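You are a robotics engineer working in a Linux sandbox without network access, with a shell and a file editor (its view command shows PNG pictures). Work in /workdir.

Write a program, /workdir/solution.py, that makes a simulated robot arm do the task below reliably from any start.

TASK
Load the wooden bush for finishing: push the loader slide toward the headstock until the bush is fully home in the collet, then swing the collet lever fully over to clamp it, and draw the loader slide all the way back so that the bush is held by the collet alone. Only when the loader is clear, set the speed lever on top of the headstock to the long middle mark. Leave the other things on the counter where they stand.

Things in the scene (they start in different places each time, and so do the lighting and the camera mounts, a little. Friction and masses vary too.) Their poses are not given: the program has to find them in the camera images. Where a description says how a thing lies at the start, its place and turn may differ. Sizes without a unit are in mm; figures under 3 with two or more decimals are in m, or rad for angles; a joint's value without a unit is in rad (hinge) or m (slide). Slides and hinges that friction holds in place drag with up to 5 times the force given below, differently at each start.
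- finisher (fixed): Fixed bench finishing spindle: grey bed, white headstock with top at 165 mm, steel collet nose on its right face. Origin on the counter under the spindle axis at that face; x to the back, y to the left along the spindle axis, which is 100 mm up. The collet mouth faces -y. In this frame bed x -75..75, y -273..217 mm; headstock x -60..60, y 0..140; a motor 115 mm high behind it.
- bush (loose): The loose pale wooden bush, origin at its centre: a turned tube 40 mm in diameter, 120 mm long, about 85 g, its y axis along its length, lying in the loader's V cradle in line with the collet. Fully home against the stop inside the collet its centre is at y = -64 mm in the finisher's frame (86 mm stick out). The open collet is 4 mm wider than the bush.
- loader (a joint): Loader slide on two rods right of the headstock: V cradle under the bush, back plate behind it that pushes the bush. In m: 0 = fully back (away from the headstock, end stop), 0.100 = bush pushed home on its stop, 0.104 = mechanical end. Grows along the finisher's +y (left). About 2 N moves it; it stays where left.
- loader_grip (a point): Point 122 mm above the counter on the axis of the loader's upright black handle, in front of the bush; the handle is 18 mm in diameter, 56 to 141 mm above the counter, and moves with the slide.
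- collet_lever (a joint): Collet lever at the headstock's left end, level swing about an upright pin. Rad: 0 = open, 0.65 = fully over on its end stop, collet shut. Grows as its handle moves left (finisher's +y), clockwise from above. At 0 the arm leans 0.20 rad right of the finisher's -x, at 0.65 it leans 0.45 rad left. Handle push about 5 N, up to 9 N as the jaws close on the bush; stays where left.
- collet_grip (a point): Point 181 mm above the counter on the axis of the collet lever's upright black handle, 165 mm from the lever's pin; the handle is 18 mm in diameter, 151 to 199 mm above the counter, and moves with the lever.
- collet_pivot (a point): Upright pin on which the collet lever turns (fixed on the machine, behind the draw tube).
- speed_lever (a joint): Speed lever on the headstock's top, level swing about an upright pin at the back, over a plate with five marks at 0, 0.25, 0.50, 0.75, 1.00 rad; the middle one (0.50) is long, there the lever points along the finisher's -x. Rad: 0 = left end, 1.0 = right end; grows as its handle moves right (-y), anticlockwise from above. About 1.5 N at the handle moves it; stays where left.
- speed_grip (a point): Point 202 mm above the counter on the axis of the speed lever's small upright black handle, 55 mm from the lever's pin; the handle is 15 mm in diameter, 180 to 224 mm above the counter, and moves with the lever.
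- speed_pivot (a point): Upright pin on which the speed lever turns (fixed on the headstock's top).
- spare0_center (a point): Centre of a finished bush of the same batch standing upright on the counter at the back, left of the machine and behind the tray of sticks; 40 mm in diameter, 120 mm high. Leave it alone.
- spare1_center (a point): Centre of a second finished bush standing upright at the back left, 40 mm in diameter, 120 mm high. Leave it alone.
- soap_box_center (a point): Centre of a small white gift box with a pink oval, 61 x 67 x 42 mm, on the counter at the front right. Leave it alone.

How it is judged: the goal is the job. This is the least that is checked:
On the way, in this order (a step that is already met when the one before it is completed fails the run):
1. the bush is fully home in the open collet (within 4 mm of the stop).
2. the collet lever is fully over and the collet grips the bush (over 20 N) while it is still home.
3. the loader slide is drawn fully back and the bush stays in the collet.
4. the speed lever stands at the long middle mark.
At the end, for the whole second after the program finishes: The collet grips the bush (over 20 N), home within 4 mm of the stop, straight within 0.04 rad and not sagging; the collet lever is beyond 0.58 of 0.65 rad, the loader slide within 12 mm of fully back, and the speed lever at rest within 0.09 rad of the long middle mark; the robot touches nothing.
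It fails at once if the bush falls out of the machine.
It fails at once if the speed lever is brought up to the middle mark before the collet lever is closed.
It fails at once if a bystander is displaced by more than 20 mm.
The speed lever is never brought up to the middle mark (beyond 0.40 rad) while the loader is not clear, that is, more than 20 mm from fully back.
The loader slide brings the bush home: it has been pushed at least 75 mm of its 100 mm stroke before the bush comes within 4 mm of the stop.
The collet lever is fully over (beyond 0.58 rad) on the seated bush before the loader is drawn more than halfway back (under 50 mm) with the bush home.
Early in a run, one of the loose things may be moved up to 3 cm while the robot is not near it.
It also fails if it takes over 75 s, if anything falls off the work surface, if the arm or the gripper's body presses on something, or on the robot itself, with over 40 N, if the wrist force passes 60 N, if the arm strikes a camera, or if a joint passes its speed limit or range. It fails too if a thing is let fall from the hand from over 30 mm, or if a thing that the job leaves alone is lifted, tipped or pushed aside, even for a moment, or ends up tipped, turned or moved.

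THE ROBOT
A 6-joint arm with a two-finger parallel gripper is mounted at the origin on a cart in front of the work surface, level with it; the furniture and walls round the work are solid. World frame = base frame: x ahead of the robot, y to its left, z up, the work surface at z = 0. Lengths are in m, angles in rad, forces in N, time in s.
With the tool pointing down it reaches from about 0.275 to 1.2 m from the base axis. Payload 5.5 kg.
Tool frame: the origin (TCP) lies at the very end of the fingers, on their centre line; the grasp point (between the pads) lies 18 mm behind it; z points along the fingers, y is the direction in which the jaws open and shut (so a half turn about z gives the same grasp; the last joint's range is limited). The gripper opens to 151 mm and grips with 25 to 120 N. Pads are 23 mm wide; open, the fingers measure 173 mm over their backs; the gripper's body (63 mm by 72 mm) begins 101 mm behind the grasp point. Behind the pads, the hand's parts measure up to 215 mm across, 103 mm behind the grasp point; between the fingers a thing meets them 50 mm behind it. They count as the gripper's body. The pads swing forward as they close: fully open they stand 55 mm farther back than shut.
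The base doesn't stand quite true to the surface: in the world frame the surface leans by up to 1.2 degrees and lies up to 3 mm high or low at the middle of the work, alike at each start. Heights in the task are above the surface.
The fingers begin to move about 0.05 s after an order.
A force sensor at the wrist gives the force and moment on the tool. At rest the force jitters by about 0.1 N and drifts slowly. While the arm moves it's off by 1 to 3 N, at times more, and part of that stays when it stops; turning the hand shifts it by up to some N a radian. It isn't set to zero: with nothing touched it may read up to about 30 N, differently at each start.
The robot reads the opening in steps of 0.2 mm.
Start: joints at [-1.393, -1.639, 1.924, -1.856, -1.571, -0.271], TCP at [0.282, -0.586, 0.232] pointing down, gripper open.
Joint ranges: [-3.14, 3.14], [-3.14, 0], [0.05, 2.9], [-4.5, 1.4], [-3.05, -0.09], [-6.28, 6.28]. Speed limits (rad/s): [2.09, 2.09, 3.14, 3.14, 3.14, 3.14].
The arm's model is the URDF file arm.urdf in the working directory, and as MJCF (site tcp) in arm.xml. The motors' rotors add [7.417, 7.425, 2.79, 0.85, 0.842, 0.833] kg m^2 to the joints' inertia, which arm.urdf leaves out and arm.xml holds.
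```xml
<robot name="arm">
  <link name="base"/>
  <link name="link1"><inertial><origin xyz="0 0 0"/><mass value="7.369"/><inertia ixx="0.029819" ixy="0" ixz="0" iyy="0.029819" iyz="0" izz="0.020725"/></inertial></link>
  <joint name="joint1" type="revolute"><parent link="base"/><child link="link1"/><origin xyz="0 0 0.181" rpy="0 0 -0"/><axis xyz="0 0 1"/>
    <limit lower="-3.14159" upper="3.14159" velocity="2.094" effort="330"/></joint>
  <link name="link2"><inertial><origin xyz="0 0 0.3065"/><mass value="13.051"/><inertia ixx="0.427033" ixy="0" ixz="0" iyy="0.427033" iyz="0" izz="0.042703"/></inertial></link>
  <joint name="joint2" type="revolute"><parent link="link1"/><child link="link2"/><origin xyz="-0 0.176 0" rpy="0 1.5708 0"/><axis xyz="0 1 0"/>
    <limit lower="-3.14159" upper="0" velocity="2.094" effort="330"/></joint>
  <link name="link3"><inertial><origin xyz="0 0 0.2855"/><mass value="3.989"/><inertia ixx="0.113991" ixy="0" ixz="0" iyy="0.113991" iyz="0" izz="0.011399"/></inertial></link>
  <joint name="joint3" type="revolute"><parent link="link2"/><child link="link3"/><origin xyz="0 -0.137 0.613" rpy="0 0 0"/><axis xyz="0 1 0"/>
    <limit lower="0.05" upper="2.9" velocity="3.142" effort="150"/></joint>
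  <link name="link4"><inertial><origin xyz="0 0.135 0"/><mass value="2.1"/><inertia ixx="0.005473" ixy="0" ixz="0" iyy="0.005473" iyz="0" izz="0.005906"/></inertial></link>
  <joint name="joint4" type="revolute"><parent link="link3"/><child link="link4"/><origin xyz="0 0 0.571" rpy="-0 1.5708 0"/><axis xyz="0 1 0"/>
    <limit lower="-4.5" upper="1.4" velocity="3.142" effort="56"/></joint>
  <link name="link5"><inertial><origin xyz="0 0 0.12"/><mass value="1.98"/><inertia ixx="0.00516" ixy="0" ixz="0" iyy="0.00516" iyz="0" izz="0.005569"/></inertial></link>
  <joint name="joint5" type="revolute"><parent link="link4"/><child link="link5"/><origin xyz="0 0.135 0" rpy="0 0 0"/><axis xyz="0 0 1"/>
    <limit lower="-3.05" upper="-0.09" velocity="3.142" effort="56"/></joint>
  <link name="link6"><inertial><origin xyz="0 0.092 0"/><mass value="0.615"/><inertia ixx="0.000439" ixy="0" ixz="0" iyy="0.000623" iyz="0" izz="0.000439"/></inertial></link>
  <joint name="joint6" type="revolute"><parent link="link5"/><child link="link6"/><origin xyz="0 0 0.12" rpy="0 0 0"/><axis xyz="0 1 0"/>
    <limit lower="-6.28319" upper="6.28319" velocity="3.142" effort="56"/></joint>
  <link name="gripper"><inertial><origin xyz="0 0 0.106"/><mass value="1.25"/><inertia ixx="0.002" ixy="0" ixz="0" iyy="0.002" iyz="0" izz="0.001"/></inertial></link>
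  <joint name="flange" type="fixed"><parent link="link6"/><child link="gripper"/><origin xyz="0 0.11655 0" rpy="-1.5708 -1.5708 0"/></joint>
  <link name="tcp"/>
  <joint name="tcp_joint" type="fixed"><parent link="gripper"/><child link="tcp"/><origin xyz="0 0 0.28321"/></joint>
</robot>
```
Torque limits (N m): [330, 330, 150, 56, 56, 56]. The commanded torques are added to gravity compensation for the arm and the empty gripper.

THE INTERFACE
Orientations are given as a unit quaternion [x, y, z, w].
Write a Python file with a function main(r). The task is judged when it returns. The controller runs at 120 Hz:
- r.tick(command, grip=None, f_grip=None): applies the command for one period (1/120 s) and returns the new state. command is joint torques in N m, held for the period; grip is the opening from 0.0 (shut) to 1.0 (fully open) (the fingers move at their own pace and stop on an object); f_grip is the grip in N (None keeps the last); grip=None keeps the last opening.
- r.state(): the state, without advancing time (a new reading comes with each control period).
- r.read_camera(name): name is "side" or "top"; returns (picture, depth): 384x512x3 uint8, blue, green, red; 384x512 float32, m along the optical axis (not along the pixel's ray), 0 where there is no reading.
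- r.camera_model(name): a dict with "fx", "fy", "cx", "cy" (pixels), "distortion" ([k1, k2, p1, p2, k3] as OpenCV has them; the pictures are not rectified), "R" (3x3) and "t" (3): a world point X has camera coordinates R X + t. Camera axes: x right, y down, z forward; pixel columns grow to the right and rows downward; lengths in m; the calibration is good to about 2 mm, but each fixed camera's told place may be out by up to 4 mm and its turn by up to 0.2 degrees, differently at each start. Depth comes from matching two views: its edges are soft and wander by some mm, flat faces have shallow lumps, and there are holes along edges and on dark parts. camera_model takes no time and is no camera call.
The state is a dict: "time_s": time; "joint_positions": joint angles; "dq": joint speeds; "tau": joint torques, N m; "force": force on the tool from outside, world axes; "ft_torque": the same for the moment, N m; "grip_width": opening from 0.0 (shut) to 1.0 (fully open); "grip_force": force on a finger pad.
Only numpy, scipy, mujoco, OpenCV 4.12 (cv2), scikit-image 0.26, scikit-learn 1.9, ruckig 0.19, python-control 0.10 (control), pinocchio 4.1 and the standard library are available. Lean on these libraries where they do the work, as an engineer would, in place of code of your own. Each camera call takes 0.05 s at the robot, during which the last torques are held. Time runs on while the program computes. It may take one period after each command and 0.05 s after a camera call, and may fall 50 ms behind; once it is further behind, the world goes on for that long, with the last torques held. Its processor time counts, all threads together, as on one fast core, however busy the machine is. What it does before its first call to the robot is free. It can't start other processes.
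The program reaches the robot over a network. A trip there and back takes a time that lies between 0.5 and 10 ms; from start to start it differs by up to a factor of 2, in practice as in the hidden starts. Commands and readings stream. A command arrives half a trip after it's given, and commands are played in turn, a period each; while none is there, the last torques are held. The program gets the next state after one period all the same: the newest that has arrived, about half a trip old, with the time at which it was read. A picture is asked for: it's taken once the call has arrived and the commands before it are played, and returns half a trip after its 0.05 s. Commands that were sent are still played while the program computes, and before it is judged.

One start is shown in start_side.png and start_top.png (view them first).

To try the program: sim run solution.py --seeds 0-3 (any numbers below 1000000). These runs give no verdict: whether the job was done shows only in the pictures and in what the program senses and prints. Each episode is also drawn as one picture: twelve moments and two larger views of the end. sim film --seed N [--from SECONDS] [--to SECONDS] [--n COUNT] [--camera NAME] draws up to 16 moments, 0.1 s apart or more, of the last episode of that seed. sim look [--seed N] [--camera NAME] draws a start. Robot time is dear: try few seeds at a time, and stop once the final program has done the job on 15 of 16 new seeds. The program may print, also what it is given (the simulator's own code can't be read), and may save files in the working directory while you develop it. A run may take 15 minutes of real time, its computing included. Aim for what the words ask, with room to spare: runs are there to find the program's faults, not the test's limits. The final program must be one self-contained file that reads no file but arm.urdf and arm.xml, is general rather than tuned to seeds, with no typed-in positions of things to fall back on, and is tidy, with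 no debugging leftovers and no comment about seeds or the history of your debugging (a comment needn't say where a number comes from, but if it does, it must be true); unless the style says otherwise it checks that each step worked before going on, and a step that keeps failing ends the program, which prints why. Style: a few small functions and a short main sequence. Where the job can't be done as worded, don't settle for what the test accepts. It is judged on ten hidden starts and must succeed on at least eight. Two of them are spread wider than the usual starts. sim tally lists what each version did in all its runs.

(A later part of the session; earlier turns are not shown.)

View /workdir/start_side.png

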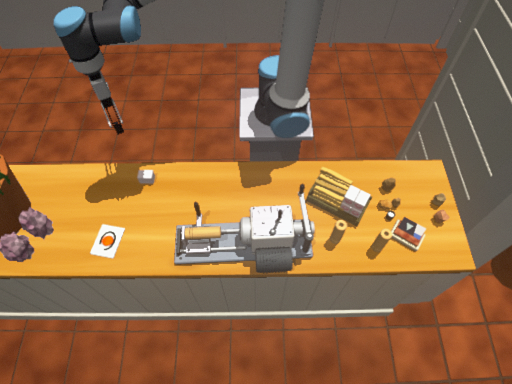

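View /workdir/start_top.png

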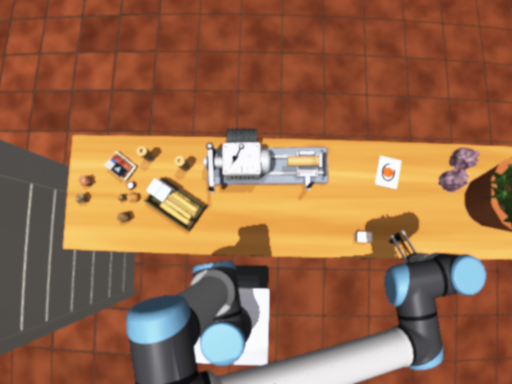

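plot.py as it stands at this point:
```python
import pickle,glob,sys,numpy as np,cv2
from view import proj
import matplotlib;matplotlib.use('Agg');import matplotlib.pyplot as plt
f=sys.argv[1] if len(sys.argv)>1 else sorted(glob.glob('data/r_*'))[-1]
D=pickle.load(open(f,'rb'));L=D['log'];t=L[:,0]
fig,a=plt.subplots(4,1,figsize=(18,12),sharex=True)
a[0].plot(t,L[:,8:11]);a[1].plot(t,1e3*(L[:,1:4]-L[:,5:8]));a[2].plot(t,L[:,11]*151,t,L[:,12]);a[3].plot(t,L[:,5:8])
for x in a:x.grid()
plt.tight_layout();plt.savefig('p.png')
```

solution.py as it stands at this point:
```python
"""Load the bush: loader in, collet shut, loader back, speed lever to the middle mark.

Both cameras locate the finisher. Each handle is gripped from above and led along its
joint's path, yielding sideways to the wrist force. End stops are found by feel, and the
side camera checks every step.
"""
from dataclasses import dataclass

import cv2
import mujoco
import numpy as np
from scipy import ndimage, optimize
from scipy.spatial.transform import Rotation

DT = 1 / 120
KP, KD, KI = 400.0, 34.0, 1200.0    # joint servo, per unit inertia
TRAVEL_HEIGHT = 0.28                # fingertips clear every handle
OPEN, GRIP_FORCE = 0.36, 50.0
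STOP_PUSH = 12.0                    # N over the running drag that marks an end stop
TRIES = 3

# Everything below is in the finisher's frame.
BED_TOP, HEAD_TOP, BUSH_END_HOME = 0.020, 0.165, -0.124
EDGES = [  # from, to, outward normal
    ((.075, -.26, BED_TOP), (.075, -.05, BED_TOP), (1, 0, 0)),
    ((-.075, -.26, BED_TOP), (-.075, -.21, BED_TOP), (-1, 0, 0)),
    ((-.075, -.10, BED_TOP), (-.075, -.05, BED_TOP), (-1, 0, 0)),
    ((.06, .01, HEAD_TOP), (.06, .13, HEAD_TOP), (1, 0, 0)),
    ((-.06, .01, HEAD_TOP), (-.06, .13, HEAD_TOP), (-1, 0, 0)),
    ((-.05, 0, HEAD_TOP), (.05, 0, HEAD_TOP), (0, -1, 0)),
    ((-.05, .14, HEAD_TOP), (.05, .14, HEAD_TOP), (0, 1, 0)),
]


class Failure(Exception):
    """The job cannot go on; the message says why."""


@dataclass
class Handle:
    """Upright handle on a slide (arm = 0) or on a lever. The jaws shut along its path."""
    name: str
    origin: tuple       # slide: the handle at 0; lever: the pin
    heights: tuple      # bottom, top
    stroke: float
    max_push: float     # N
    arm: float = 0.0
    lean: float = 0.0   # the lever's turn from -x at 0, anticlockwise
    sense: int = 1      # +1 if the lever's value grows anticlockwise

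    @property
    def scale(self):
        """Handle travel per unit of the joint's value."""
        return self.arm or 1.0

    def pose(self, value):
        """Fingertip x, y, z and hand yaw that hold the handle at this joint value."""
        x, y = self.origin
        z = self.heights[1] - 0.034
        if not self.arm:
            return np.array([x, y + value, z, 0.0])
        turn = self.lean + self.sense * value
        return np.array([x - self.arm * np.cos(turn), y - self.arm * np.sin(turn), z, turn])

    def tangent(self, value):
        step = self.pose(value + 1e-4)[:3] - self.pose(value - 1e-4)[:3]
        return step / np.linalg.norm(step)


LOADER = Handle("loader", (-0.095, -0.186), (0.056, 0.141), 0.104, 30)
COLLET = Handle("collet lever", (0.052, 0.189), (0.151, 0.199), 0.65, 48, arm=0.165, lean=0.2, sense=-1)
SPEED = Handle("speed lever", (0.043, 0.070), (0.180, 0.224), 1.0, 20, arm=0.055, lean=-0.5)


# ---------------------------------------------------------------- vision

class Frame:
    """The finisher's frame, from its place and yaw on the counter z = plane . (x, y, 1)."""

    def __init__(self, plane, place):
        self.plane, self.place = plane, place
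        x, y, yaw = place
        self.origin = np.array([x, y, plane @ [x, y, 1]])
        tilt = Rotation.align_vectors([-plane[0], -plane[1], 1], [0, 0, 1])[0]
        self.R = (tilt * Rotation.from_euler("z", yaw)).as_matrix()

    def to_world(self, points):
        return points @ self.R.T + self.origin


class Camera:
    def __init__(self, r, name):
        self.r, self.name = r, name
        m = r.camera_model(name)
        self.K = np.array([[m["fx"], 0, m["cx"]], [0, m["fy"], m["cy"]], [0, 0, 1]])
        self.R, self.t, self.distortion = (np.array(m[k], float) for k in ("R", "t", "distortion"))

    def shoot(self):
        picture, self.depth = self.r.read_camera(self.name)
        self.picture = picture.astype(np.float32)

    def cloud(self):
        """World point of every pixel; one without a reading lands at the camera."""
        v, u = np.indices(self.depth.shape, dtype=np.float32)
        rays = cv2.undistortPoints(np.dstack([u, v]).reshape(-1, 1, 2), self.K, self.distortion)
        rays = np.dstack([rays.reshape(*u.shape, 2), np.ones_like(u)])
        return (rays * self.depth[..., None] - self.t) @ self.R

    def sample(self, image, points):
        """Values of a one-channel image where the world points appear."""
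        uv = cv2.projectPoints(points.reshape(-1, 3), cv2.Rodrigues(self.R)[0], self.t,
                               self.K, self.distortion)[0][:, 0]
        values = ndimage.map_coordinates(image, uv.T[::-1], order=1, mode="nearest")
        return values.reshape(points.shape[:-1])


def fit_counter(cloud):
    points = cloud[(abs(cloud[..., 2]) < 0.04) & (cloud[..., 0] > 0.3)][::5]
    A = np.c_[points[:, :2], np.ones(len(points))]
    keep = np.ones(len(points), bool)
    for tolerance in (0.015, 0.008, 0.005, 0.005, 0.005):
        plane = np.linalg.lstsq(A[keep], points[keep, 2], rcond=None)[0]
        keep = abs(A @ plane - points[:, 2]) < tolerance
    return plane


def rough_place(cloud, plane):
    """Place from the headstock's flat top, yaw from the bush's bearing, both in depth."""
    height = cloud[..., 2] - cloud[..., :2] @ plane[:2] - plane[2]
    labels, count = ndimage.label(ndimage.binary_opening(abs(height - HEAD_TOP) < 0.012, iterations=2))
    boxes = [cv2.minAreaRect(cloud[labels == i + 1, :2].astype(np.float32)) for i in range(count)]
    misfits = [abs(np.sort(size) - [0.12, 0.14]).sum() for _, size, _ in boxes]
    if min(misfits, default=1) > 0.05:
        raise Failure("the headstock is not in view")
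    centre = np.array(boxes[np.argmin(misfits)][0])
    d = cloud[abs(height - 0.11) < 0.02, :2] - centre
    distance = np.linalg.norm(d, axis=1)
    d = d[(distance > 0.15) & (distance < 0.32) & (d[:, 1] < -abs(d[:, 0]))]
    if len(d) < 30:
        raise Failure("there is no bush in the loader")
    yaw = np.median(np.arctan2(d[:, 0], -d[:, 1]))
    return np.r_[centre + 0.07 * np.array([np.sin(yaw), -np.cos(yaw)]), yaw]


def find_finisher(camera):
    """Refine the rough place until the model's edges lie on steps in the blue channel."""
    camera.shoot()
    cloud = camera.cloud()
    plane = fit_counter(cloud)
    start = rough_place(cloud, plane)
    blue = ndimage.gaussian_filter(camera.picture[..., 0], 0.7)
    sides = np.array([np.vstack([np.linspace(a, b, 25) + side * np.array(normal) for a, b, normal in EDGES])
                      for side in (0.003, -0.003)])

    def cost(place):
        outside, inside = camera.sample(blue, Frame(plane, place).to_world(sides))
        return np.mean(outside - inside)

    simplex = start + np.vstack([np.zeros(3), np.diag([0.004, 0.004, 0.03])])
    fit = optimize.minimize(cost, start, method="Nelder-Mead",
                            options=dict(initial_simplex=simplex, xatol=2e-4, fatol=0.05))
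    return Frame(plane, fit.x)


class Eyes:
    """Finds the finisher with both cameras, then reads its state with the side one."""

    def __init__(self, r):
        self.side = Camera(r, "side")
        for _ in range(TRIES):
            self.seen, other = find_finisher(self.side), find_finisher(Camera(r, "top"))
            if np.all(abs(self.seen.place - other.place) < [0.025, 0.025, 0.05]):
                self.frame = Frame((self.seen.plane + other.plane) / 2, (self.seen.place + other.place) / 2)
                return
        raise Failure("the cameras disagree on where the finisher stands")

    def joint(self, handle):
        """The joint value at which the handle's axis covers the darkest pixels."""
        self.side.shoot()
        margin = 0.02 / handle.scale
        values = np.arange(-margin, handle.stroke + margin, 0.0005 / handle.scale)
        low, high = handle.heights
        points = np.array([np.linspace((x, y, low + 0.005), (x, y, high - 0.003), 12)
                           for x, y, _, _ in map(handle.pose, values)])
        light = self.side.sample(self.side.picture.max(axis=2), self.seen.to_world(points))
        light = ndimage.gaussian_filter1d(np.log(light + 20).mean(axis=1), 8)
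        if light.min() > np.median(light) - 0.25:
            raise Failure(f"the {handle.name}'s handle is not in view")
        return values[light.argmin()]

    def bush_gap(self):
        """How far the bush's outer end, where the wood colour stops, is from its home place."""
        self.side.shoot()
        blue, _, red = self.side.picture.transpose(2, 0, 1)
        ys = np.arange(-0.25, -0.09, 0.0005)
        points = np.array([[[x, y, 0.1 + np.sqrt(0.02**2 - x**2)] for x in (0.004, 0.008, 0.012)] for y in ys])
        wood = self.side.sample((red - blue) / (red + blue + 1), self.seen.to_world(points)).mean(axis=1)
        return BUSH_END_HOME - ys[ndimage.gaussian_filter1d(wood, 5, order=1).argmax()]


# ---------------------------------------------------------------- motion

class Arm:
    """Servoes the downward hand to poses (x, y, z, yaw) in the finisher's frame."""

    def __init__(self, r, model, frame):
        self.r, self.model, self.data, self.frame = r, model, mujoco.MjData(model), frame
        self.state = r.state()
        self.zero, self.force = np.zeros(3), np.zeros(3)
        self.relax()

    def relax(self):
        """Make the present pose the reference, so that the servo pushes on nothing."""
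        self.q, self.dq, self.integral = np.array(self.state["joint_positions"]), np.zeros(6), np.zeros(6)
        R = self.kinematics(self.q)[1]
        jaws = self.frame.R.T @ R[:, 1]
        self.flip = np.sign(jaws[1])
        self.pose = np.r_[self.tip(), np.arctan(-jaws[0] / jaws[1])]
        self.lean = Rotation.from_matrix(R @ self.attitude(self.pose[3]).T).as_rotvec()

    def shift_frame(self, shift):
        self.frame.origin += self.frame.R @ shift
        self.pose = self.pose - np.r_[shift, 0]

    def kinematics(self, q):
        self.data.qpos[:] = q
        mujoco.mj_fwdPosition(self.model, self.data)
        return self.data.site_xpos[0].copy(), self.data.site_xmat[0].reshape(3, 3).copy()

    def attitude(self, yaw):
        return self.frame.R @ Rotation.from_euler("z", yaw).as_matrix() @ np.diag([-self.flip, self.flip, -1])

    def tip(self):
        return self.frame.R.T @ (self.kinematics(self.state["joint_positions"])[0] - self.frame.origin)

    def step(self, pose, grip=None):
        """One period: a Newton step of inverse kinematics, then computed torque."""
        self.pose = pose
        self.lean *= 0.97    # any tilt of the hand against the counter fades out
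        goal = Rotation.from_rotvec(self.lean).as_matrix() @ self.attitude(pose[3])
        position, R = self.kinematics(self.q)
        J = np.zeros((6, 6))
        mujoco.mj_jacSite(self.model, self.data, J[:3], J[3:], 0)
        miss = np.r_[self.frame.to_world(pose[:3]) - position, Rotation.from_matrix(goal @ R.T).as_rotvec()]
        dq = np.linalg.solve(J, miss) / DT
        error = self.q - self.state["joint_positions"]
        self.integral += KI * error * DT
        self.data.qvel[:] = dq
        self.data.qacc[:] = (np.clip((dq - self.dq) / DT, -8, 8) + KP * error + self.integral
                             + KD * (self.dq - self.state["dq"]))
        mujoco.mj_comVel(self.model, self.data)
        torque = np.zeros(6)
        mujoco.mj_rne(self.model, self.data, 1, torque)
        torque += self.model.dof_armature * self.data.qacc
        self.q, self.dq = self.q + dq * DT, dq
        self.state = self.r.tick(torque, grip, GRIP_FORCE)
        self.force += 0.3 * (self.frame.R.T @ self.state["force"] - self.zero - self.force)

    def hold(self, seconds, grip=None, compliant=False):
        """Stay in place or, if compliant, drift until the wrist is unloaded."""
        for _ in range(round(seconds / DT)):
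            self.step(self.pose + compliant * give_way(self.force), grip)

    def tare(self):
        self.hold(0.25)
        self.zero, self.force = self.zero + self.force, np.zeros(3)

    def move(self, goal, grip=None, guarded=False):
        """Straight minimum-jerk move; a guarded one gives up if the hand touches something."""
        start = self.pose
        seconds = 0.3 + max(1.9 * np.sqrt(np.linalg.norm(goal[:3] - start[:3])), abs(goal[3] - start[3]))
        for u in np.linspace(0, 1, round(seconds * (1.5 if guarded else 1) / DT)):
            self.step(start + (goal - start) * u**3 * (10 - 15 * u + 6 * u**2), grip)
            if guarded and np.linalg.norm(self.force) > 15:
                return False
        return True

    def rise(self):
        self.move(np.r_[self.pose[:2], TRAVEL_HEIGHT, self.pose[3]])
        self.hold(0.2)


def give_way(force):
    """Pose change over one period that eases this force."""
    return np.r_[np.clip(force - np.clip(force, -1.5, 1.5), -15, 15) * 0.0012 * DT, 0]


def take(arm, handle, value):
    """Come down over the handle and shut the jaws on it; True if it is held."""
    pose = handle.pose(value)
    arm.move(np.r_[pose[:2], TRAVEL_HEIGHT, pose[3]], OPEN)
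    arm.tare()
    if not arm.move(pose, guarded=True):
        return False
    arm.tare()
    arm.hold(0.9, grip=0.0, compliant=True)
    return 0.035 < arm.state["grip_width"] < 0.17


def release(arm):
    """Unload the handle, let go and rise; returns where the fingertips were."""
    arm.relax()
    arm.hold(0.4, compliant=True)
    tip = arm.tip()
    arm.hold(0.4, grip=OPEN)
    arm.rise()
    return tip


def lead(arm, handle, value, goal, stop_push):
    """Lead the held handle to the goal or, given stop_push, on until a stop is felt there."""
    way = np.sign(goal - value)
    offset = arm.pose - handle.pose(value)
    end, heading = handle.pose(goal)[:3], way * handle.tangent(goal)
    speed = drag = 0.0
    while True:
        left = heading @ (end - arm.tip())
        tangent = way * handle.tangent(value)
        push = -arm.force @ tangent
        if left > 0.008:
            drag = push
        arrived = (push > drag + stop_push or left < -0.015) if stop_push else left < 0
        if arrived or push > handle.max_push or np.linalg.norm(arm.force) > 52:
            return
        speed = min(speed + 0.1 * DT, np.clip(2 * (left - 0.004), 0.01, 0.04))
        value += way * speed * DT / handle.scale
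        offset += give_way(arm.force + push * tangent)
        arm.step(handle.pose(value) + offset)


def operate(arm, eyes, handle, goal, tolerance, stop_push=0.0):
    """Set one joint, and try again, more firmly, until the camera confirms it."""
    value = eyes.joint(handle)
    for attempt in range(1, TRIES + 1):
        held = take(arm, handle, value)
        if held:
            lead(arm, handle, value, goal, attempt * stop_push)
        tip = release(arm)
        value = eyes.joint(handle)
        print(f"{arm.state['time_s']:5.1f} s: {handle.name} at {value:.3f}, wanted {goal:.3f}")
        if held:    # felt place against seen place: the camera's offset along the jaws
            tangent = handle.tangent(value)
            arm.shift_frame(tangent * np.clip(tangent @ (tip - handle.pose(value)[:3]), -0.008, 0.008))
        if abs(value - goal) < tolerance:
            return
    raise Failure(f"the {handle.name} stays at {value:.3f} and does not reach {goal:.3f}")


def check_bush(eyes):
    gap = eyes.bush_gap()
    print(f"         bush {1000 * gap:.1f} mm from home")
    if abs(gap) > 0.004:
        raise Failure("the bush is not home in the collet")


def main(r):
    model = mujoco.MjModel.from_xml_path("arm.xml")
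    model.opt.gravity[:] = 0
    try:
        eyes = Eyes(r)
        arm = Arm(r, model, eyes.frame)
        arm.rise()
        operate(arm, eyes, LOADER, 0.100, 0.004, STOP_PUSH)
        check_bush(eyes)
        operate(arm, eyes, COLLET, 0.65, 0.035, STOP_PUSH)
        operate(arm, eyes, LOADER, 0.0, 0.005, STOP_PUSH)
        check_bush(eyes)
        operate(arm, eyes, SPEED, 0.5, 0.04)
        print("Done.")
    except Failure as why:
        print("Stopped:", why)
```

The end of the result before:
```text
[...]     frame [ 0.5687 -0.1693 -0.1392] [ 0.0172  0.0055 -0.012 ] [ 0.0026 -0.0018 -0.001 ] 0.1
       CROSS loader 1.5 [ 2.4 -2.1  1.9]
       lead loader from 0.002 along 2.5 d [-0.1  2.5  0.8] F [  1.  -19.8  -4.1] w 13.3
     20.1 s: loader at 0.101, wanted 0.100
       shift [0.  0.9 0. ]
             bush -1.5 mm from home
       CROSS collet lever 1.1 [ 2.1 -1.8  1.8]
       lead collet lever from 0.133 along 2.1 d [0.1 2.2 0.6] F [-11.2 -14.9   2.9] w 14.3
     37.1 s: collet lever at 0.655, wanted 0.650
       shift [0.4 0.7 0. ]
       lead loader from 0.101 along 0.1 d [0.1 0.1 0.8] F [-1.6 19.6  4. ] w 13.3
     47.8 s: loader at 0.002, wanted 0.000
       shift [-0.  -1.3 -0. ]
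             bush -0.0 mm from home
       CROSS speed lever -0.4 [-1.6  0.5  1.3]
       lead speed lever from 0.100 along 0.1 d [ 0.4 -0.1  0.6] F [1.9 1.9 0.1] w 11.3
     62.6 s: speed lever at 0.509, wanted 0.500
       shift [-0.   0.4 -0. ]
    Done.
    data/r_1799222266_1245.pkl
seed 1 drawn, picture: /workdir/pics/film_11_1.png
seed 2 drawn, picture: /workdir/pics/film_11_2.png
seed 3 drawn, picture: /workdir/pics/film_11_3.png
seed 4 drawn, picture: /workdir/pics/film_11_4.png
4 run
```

```bash
cd /workdir; python3 - <<'E'
s=open('solution.py').read()
def rep(a,b):
    global s
    assert s.count(a)==1,a
    s=s.replace(a,b)
rep("TRIES = 3\n","MAX_WRIST = 52.0                    # N in any direction\nTRIES = 3\n")
rep("> 52:","> MAX_WRIST:")
rep("(0.052, 0.189)","(0.051, 0.189)")
rep("(0.043, 0.070)","(0.042, 0.070)")
rep("model.opt.gravity[:] = 0\n","model.opt.gravity[:] = 0    # the robot compensates gravity itself\n")
rep('''    def shift_frame(self, shift):
''','''    def shift_frame(self, shift):
        """Correct the frame's origin without moving the hand."""
''')
rep('''    def check_bush''' if 0 else '''def check_bush(eyes):
    gap = eyes.bush_gap()
    print(f"         bush {1000 * gap:.1f} mm from home")
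    if abs(gap) > 0.004:
        raise Failure("the bush is not home in the collet")
''','''def check_bush(eyes):
    gap = np.median([eyes.bush_gap() for _ in range(TRIES)])
    print(f"         bush {1000 * gap:.1f} mm from home")
    if abs(gap) > 0.004:
        raise Failure("the bush is not home in the collet")
''') if 0 else None
open('solution.py','w').write(s)
E
cat > t2.py <<'E'
import pickle,glob,numpy as np
from solution import *
for f in sorted(glob.glob('data/r_*')):
  D=pickle.load(open(f,'rb'));R,o=D['seen'][0]
  S=[s for s in D['shots'] if s[0]=='side']
  class RR:
    def camera_model(s,n):return S[0][3]
    def read_camera(s,n):return cur[1],cur[2]
  e=Eyes.__new__(Eyes);e.side=Camera(RR(),'side');e.seen=Frame(np.zeros(3),np.zeros(3));e.seen.R,e.seen.origin=R,o
  g=ndimage.gaussian_filter1d;last=[]
  def gf(*a,**k):
    x=g(*a,**k);last[:]=[x];return x
  ndimage.gaussian_filter1d=gf
  print(f)
  for cur in (S[0],S[3],S[5],S[8],S[-1]):
    print('  ',*['%.3f(%.2f)'%(e.joint(h),np.median(last[0])-last[0].min()) for h in (LOADER,COLLET,SPEED)],'%.1f'%(1e3*e.bush_gap()))
  ndimage.gaussian_filter1d=g
E
python3 t2.py; python3 plot.py
```

View /workdir/p.png

```text
data/r_1799222103_1124.pkl
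   0.000(1.41) 0.079(1.35) 0.218(1.22) 94.5
   0.100(0.92) 0.079(1.34) 0.218(1.22) -0.5
   0.100(1.37) 0.652(1.48) 0.218(1.22) -0.5
   0.000(1.64) 0.652(1.45) 0.218(1.21) 0.5
   0.001(0.86) 0.652(1.44) 0.455(1.07) 0.5
data/r_1799222261_1243.pkl
   0.001(1.42) 0.109(1.34) 0.036(1.21) 97.0
   0.101(1.55) 0.109(1.33) 0.036(1.21) -0.5
   0.101(1.55) 0.109(1.34) 0.036(1.20) -0.5
   0.101(1.36) 0.648(0.86) 0.036(1.21) -0.5
   0.002(1.42) 0.648(1.36) 0.500(0.81) -0.0
data/r_1799222264_1244.pkl
   -0.000(1.40) 0.030(1.03) 0.173(1.16) 96.5
   0.099(1.36) 0.030(1.03) 0.173(1.15) 0.5
   0.099(1.36) 0.030(1.02) 0.173(1.16) 0.5
   0.100(1.09) 0.636(1.07) 0.173(1.07) -0.0
   -0.000(1.52) 0.636(1.08) 0.518(1.14) -0.0
data/r_1799222265_1242.pkl
   0.003(1.42) 0.088(1.37) 0.000(1.22) 96.0
   0.101(1.37) 0.088(1.36) 0.000(1.24) -1.0
   0.101(1.39) 0.088(1.37) 0.000(1.22) -1.0
   0.101(1.38) 0.648(1.26) 0.000(1.22) -1.0
   0.003(1.40) -0.121(1.31) 0.536(1.14) -1.0
data/r_1799222266_1245.pkl
   0.002(1.04) 0.136(0.93) 0.100(0.93) 96.5
   0.101(0.82) 0.136(1.01) 0.100(0.95) -1.5
   0.101(0.82) 0.136(1.01) 0.100(0.95) -1.5
   0.101(0.98) 0.655(0.74) 0.100(0.96) -1.5
   0.002(1.05) 0.655(1.06) 0.509(0.61) 0.5
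```

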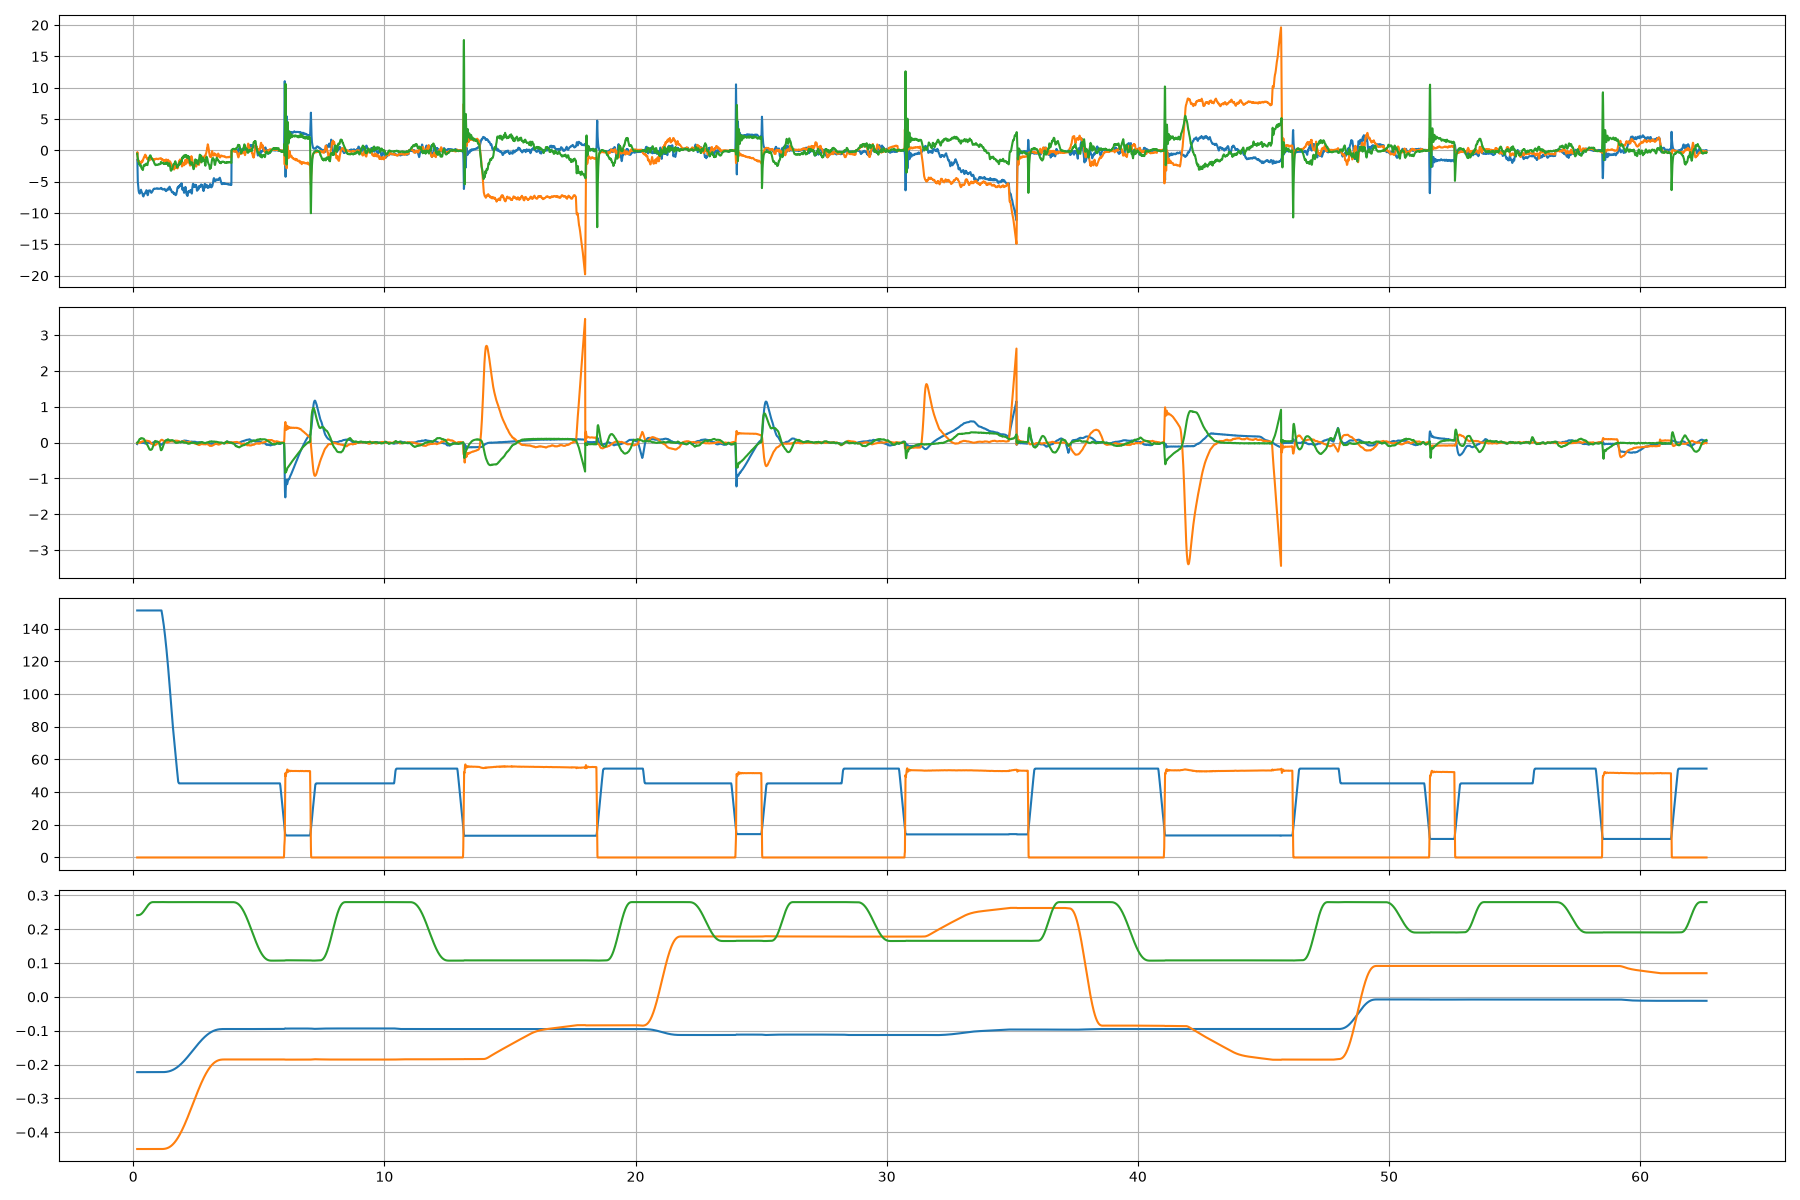

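```bash
cd /workdir; sed -i 's/TRAVEL_HEIGHT = 0.28                # fingertips clear every handle/TRAVEL_HEIGHT = 0.30                # fingertips clear every handle, also in the side view/; s/LOADER, 0.100, 0.004,/LOADER, 0.100, 0.005,/; s/LOADER, 0.0, 0.005,/LOADER, 0.0, 0.006,/' solution.py; sim run solution.py --seeds 100-107
```

```text
seed 100: ran (42.39 s)
  peaks (forces smoothed over 0.04 s; joint_speed as a share of its limit): {'wrist_N': 21.93, 'joint_speed': 0.48}
  printed:
     12.1 s: loader at 0.101, wanted 0.100
             bush -2.0 mm from home
     22.3 s: collet lever at 0.655, wanted 0.650
     33.1 s: loader at 0.003, wanted 0.000
             bush -0.5 mm from home
     41.0 s: speed lever at 0.518, wanted 0.500
    Done.
seed 101: ran (42.05 s)
  peaks (forces smoothed over 0.04 s; joint_speed as a share of its limit): {'wrist_N': 19.09, 'joint_speed': 0.46}
  printed:
     12.1 s: loader at 0.102, wanted 0.100
             bush -1.5 mm from home
     22.2 s: collet lever at 0.676, wanted 0.650
     32.6 s: loader at 0.003, wanted 0.000
             bush -0.5 mm from home
     40.7 s: speed lever at 0.491, wanted 0.500
    Done.
seed 102: ran (41.62 s)
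  peaks (forces smoothed over 0.04 s; joint_speed as a share of its limit): {'wrist_N': 19.91, 'joint_speed': 0.46}
  printed:
     11.8 s: loader at 0.099, wanted 0.100
             bush 0.5 mm from home
     21.6 s: collet lever at 0.642, wanted 0.650
     32.3 s: loader at -0.000, wanted 0.000
             bush 0.5 mm from home
     40.3 s: speed lever at 0.500, wanted 0.500
    Done.
seed 103: ran (41.84 s)
  peaks (forces smoothed over 0.04 s; joint_speed as a share of its limit): {'wrist_N': 18.54, 'joint_speed': 0.47}
  printed:
     11.4 s: loader at 0.101, wanted 0.100
             bush -0.5 mm from home
     21.7 s: collet lever at 0.648, wanted 0.650
     32.6 s: loader at 0.001, wanted 0.000
             bush -0.5 mm from home
     40.5 s: speed lever at 0.509, wanted 0.500
    Done.
seed 104: ran (42.36 s)
  peaks (forces smoothed over 0.04 s; joint_speed as a share of its limit): {'wrist_N': 17.95, 'joint_speed': 0.5}
  printed:
     12.0 s: loader at 0.102, wanted 0.100
             bush -1.5 mm from home
     22.5 s: collet lever at 0.661, wanted 0.650
     33.3 s: loader at 0.003, wanted 0.000
             bush 0.5 mm from home
     41.0 s: speed lever at 0.509, wanted 0.500
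    Done.
seed 105: ran (42.01 s)
  peaks (forces smoothed over 0.04 s; joint_speed as a share of its limit): {'wrist_N': 20.1, 'joint_speed': 0.46}
  printed:
     11.8 s: loader at 0.101, wanted 0.100
             bush -1.0 mm from home
     21.9 s: collet lever at 0.645, wanted 0.650
     32.7 s: loader at 0.002, wanted 0.000
             bush -0.5 mm from home
     40.7 s: speed lever at 0.518, wanted 0.500
    Done.
seed 106: ran (42.67 s)
  peaks (forces smoothed over 0.04 s; joint_speed as a share of its limit): {'wrist_N': 22.87, 'joint_speed': 0.47}
  printed:
     12.0 s: loader at 0.100, wanted 0.100
             bush -0.5 mm from home
     22.4 s: collet lever at 0.648, wanted 0.650
     33.3 s: loader at 0.000, wanted 0.000
             bush 0.5 mm from home
     41.3 s: speed lever at 0.473, wanted 0.500
    Done.
seed 107: ran (42.24 s)
  peaks (forces smoothed over 0.04 s; joint_speed as a share of its limit): {'wrist_N': 24.24, 'joint_speed': 0.43}
  printed:
     12.1 s: loader at 0.100, wanted 0.100
             bush -0.0 mm from home
     22.4 s: collet lever at 0.645, wanted 0.650
     33.2 s: loader at 0.001, wanted 0.000
             bush 0.5 mm from home
     40.9 s: speed lever at 0.500, wanted 0.500
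    Done.
seed 100 drawn, picture: /workdir/pics/film_19_100.png
seed 101 drawn, picture: /workdir/pics/film_19_101.png
seed 102 drawn, picture: /workdir/pics/film_19_102.png
seed 103 drawn, picture: /workdir/pics/film_19_103.png
seed 104 drawn, picture: /workdir/pics/film_19_104.png
seed 105 drawn, picture: /workdir/pics/film_19_105.png
seed 106 drawn, picture: /workdir/pics/film_19_106.png
seed 107 drawn, picture: /workdir/pics/film_19_107.png
8 run
```

```bash
cd /workdir; python3 - <<'E'
s=open('solution.py').read()
def rep(a,b):
    global s
    assert s.count(a)==1,a
    s=s.replace(a,b)
rep("return values[light.argmin()]","return np.clip(values[light.argmin()], 0, handle.stroke)")
rep("if abs(gap) > 0.004:","if not -0.008 < gap < 0.004:    # a little beyond the stop is only reading error")
rep("is from its home place","is short of home")
rep("mm from home","mm short of home")
open('solution.py','w').write(s)
E
sim run solution.py --seeds 200-207 | grep -v printed
```

View /workdir/pics/film_19_101.png

```text
seed 200: ran (42.8 s)
  peaks (forces smoothed over 0.04 s; joint_speed as a share of its limit): {'wrist_N': 20.42, 'joint_speed': 0.5}
     11.9 s: loader at 0.101, wanted 0.100
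             bush -0.5 mm short of home
     22.6 s: collet lever at 0.650, wanted 0.650
     33.5 s: loader at 0.002, wanted 0.000
             bush 0.5 mm short of home
     41.5 s: speed lever at 0.491, wanted 0.500
    Done.
seed 201: ran (41.44 s)
  peaks (forces smoothed over 0.04 s; joint_speed as a share of its limit): {'wrist_N': 19.53, 'joint_speed': 0.49}
     11.6 s: loader at 0.102, wanted 0.100
             bush -2.0 mm short of home
     21.7 s: collet lever at 0.645, wanted 0.650
     32.4 s: loader at 0.002, wanted 0.000
             bush -1.0 mm short of home
     40.1 s: speed lever at 0.500, wanted 0.500
    Done.
seed 202: ran (42.17 s)
  peaks (forces smoothed over 0.04 s; joint_speed as a share of its limit): {'wrist_N': 18.64, 'joint_speed': 0.49}
     11.9 s: loader at 0.101, wanted 0.100
             bush -2.0 mm short of home
     22.3 s: collet lever at 0.648, wanted 0.650
     33.1 s: loader at 0.002, wanted 0.000
             bush -1.0 mm short of home
     40.8 s: speed lever at 0.509, wanted 0.500
    Done.
seed 203: ran (41.63 s)
  peaks (forces smoothed over 0.04 s; joint_speed as a share of its limit): {'wrist_N': 18.05, 'joint_speed': 0.49}
     11.5 s: loader at 0.101, wanted 0.100
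             bush 0.5 mm short of home
     21.8 s: collet lever at 0.645, wanted 0.650
     32.6 s: loader at 0.001, wanted 0.000
             bush 0.5 mm short of home
     40.3 s: speed lever at 0.509, wanted 0.500
    Done.
seed 204: ran (41.83 s)
  peaks (forces smoothed over 0.04 s; joint_speed as a share of its limit): {'wrist_N': 19.21, 'joint_speed': 0.5}
     11.9 s: loader at 0.101, wanted 0.100
             bush -0.5 mm short of home
     22.0 s: collet lever at 0.650, wanted 0.650
     32.7 s: loader at 0.002, wanted 0.000
             bush -0.5 mm short of home
     40.5 s: speed lever at 0.509, wanted 0.500
    Done.
seed 205: ran (42.01 s)
  peaks (forces smoothed over 0.04 s; joint_speed as a share of its limit): {'wrist_N': 18.96, 'joint_speed': 0.48}
     11.7 s: loader at 0.100, wanted 0.100
             bush -0.0 mm short of home
     22.1 s: collet lever at 0.642, wanted 0.650
     33.1 s: loader at 0.001, wanted 0.000
             bush 1.5 mm short of home
     40.7 s: speed lever at 0.491, wanted 0.500
    Done.
seed 206: ran (42.23 s)
  peaks (forces smoothed over 0.04 s; joint_speed as a share of its limit): {'wrist_N': 21.18, 'joint_speed': 0.48}
     12.1 s: loader at 0.101, wanted 0.100
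             bush -0.0 mm short of home
     22.3 s: collet lever at 0.650, wanted 0.650
     33.2 s: loader at 0.001, wanted 0.000
             bush 1.0 mm short of home
     40.9 s: speed lever at 0.491, wanted 0.500
    Done.
seed 207: ran (42.44 s)
  peaks (forces smoothed over 0.04 s; joint_speed as a share of its limit): {'wrist_N': 17.95, 'joint_speed': 0.5}
     12.2 s: loader at 0.103, wanted 0.100
             bush -3.0 mm short of home
     22.6 s: collet lever at 0.650, wanted 0.650
     33.4 s: loader at 0.004, wanted 0.000
             bush -1.5 mm short of home
     41.1 s: speed lever at 0.518, wanted 0.500
    Done.
seed 200 drawn, picture: /workdir/pics/film_27_200.png
seed 201 drawn, picture: /workdir/pics/film_27_201.png
seed 202 drawn, picture: /workdir/pics/film_27_202.png
seed 203 drawn, picture: /workdir/pics/film_27_203.png
seed 204 drawn, picture: /workdir/pics/film_27_204.png
seed 205 drawn, picture: /workdir/pics/film_27_205.png
seed 206 drawn, picture: /workdir/pics/film_27_206.png
seed 207 drawn, picture: /workdir/pics/film_27_207.png
8 run
```

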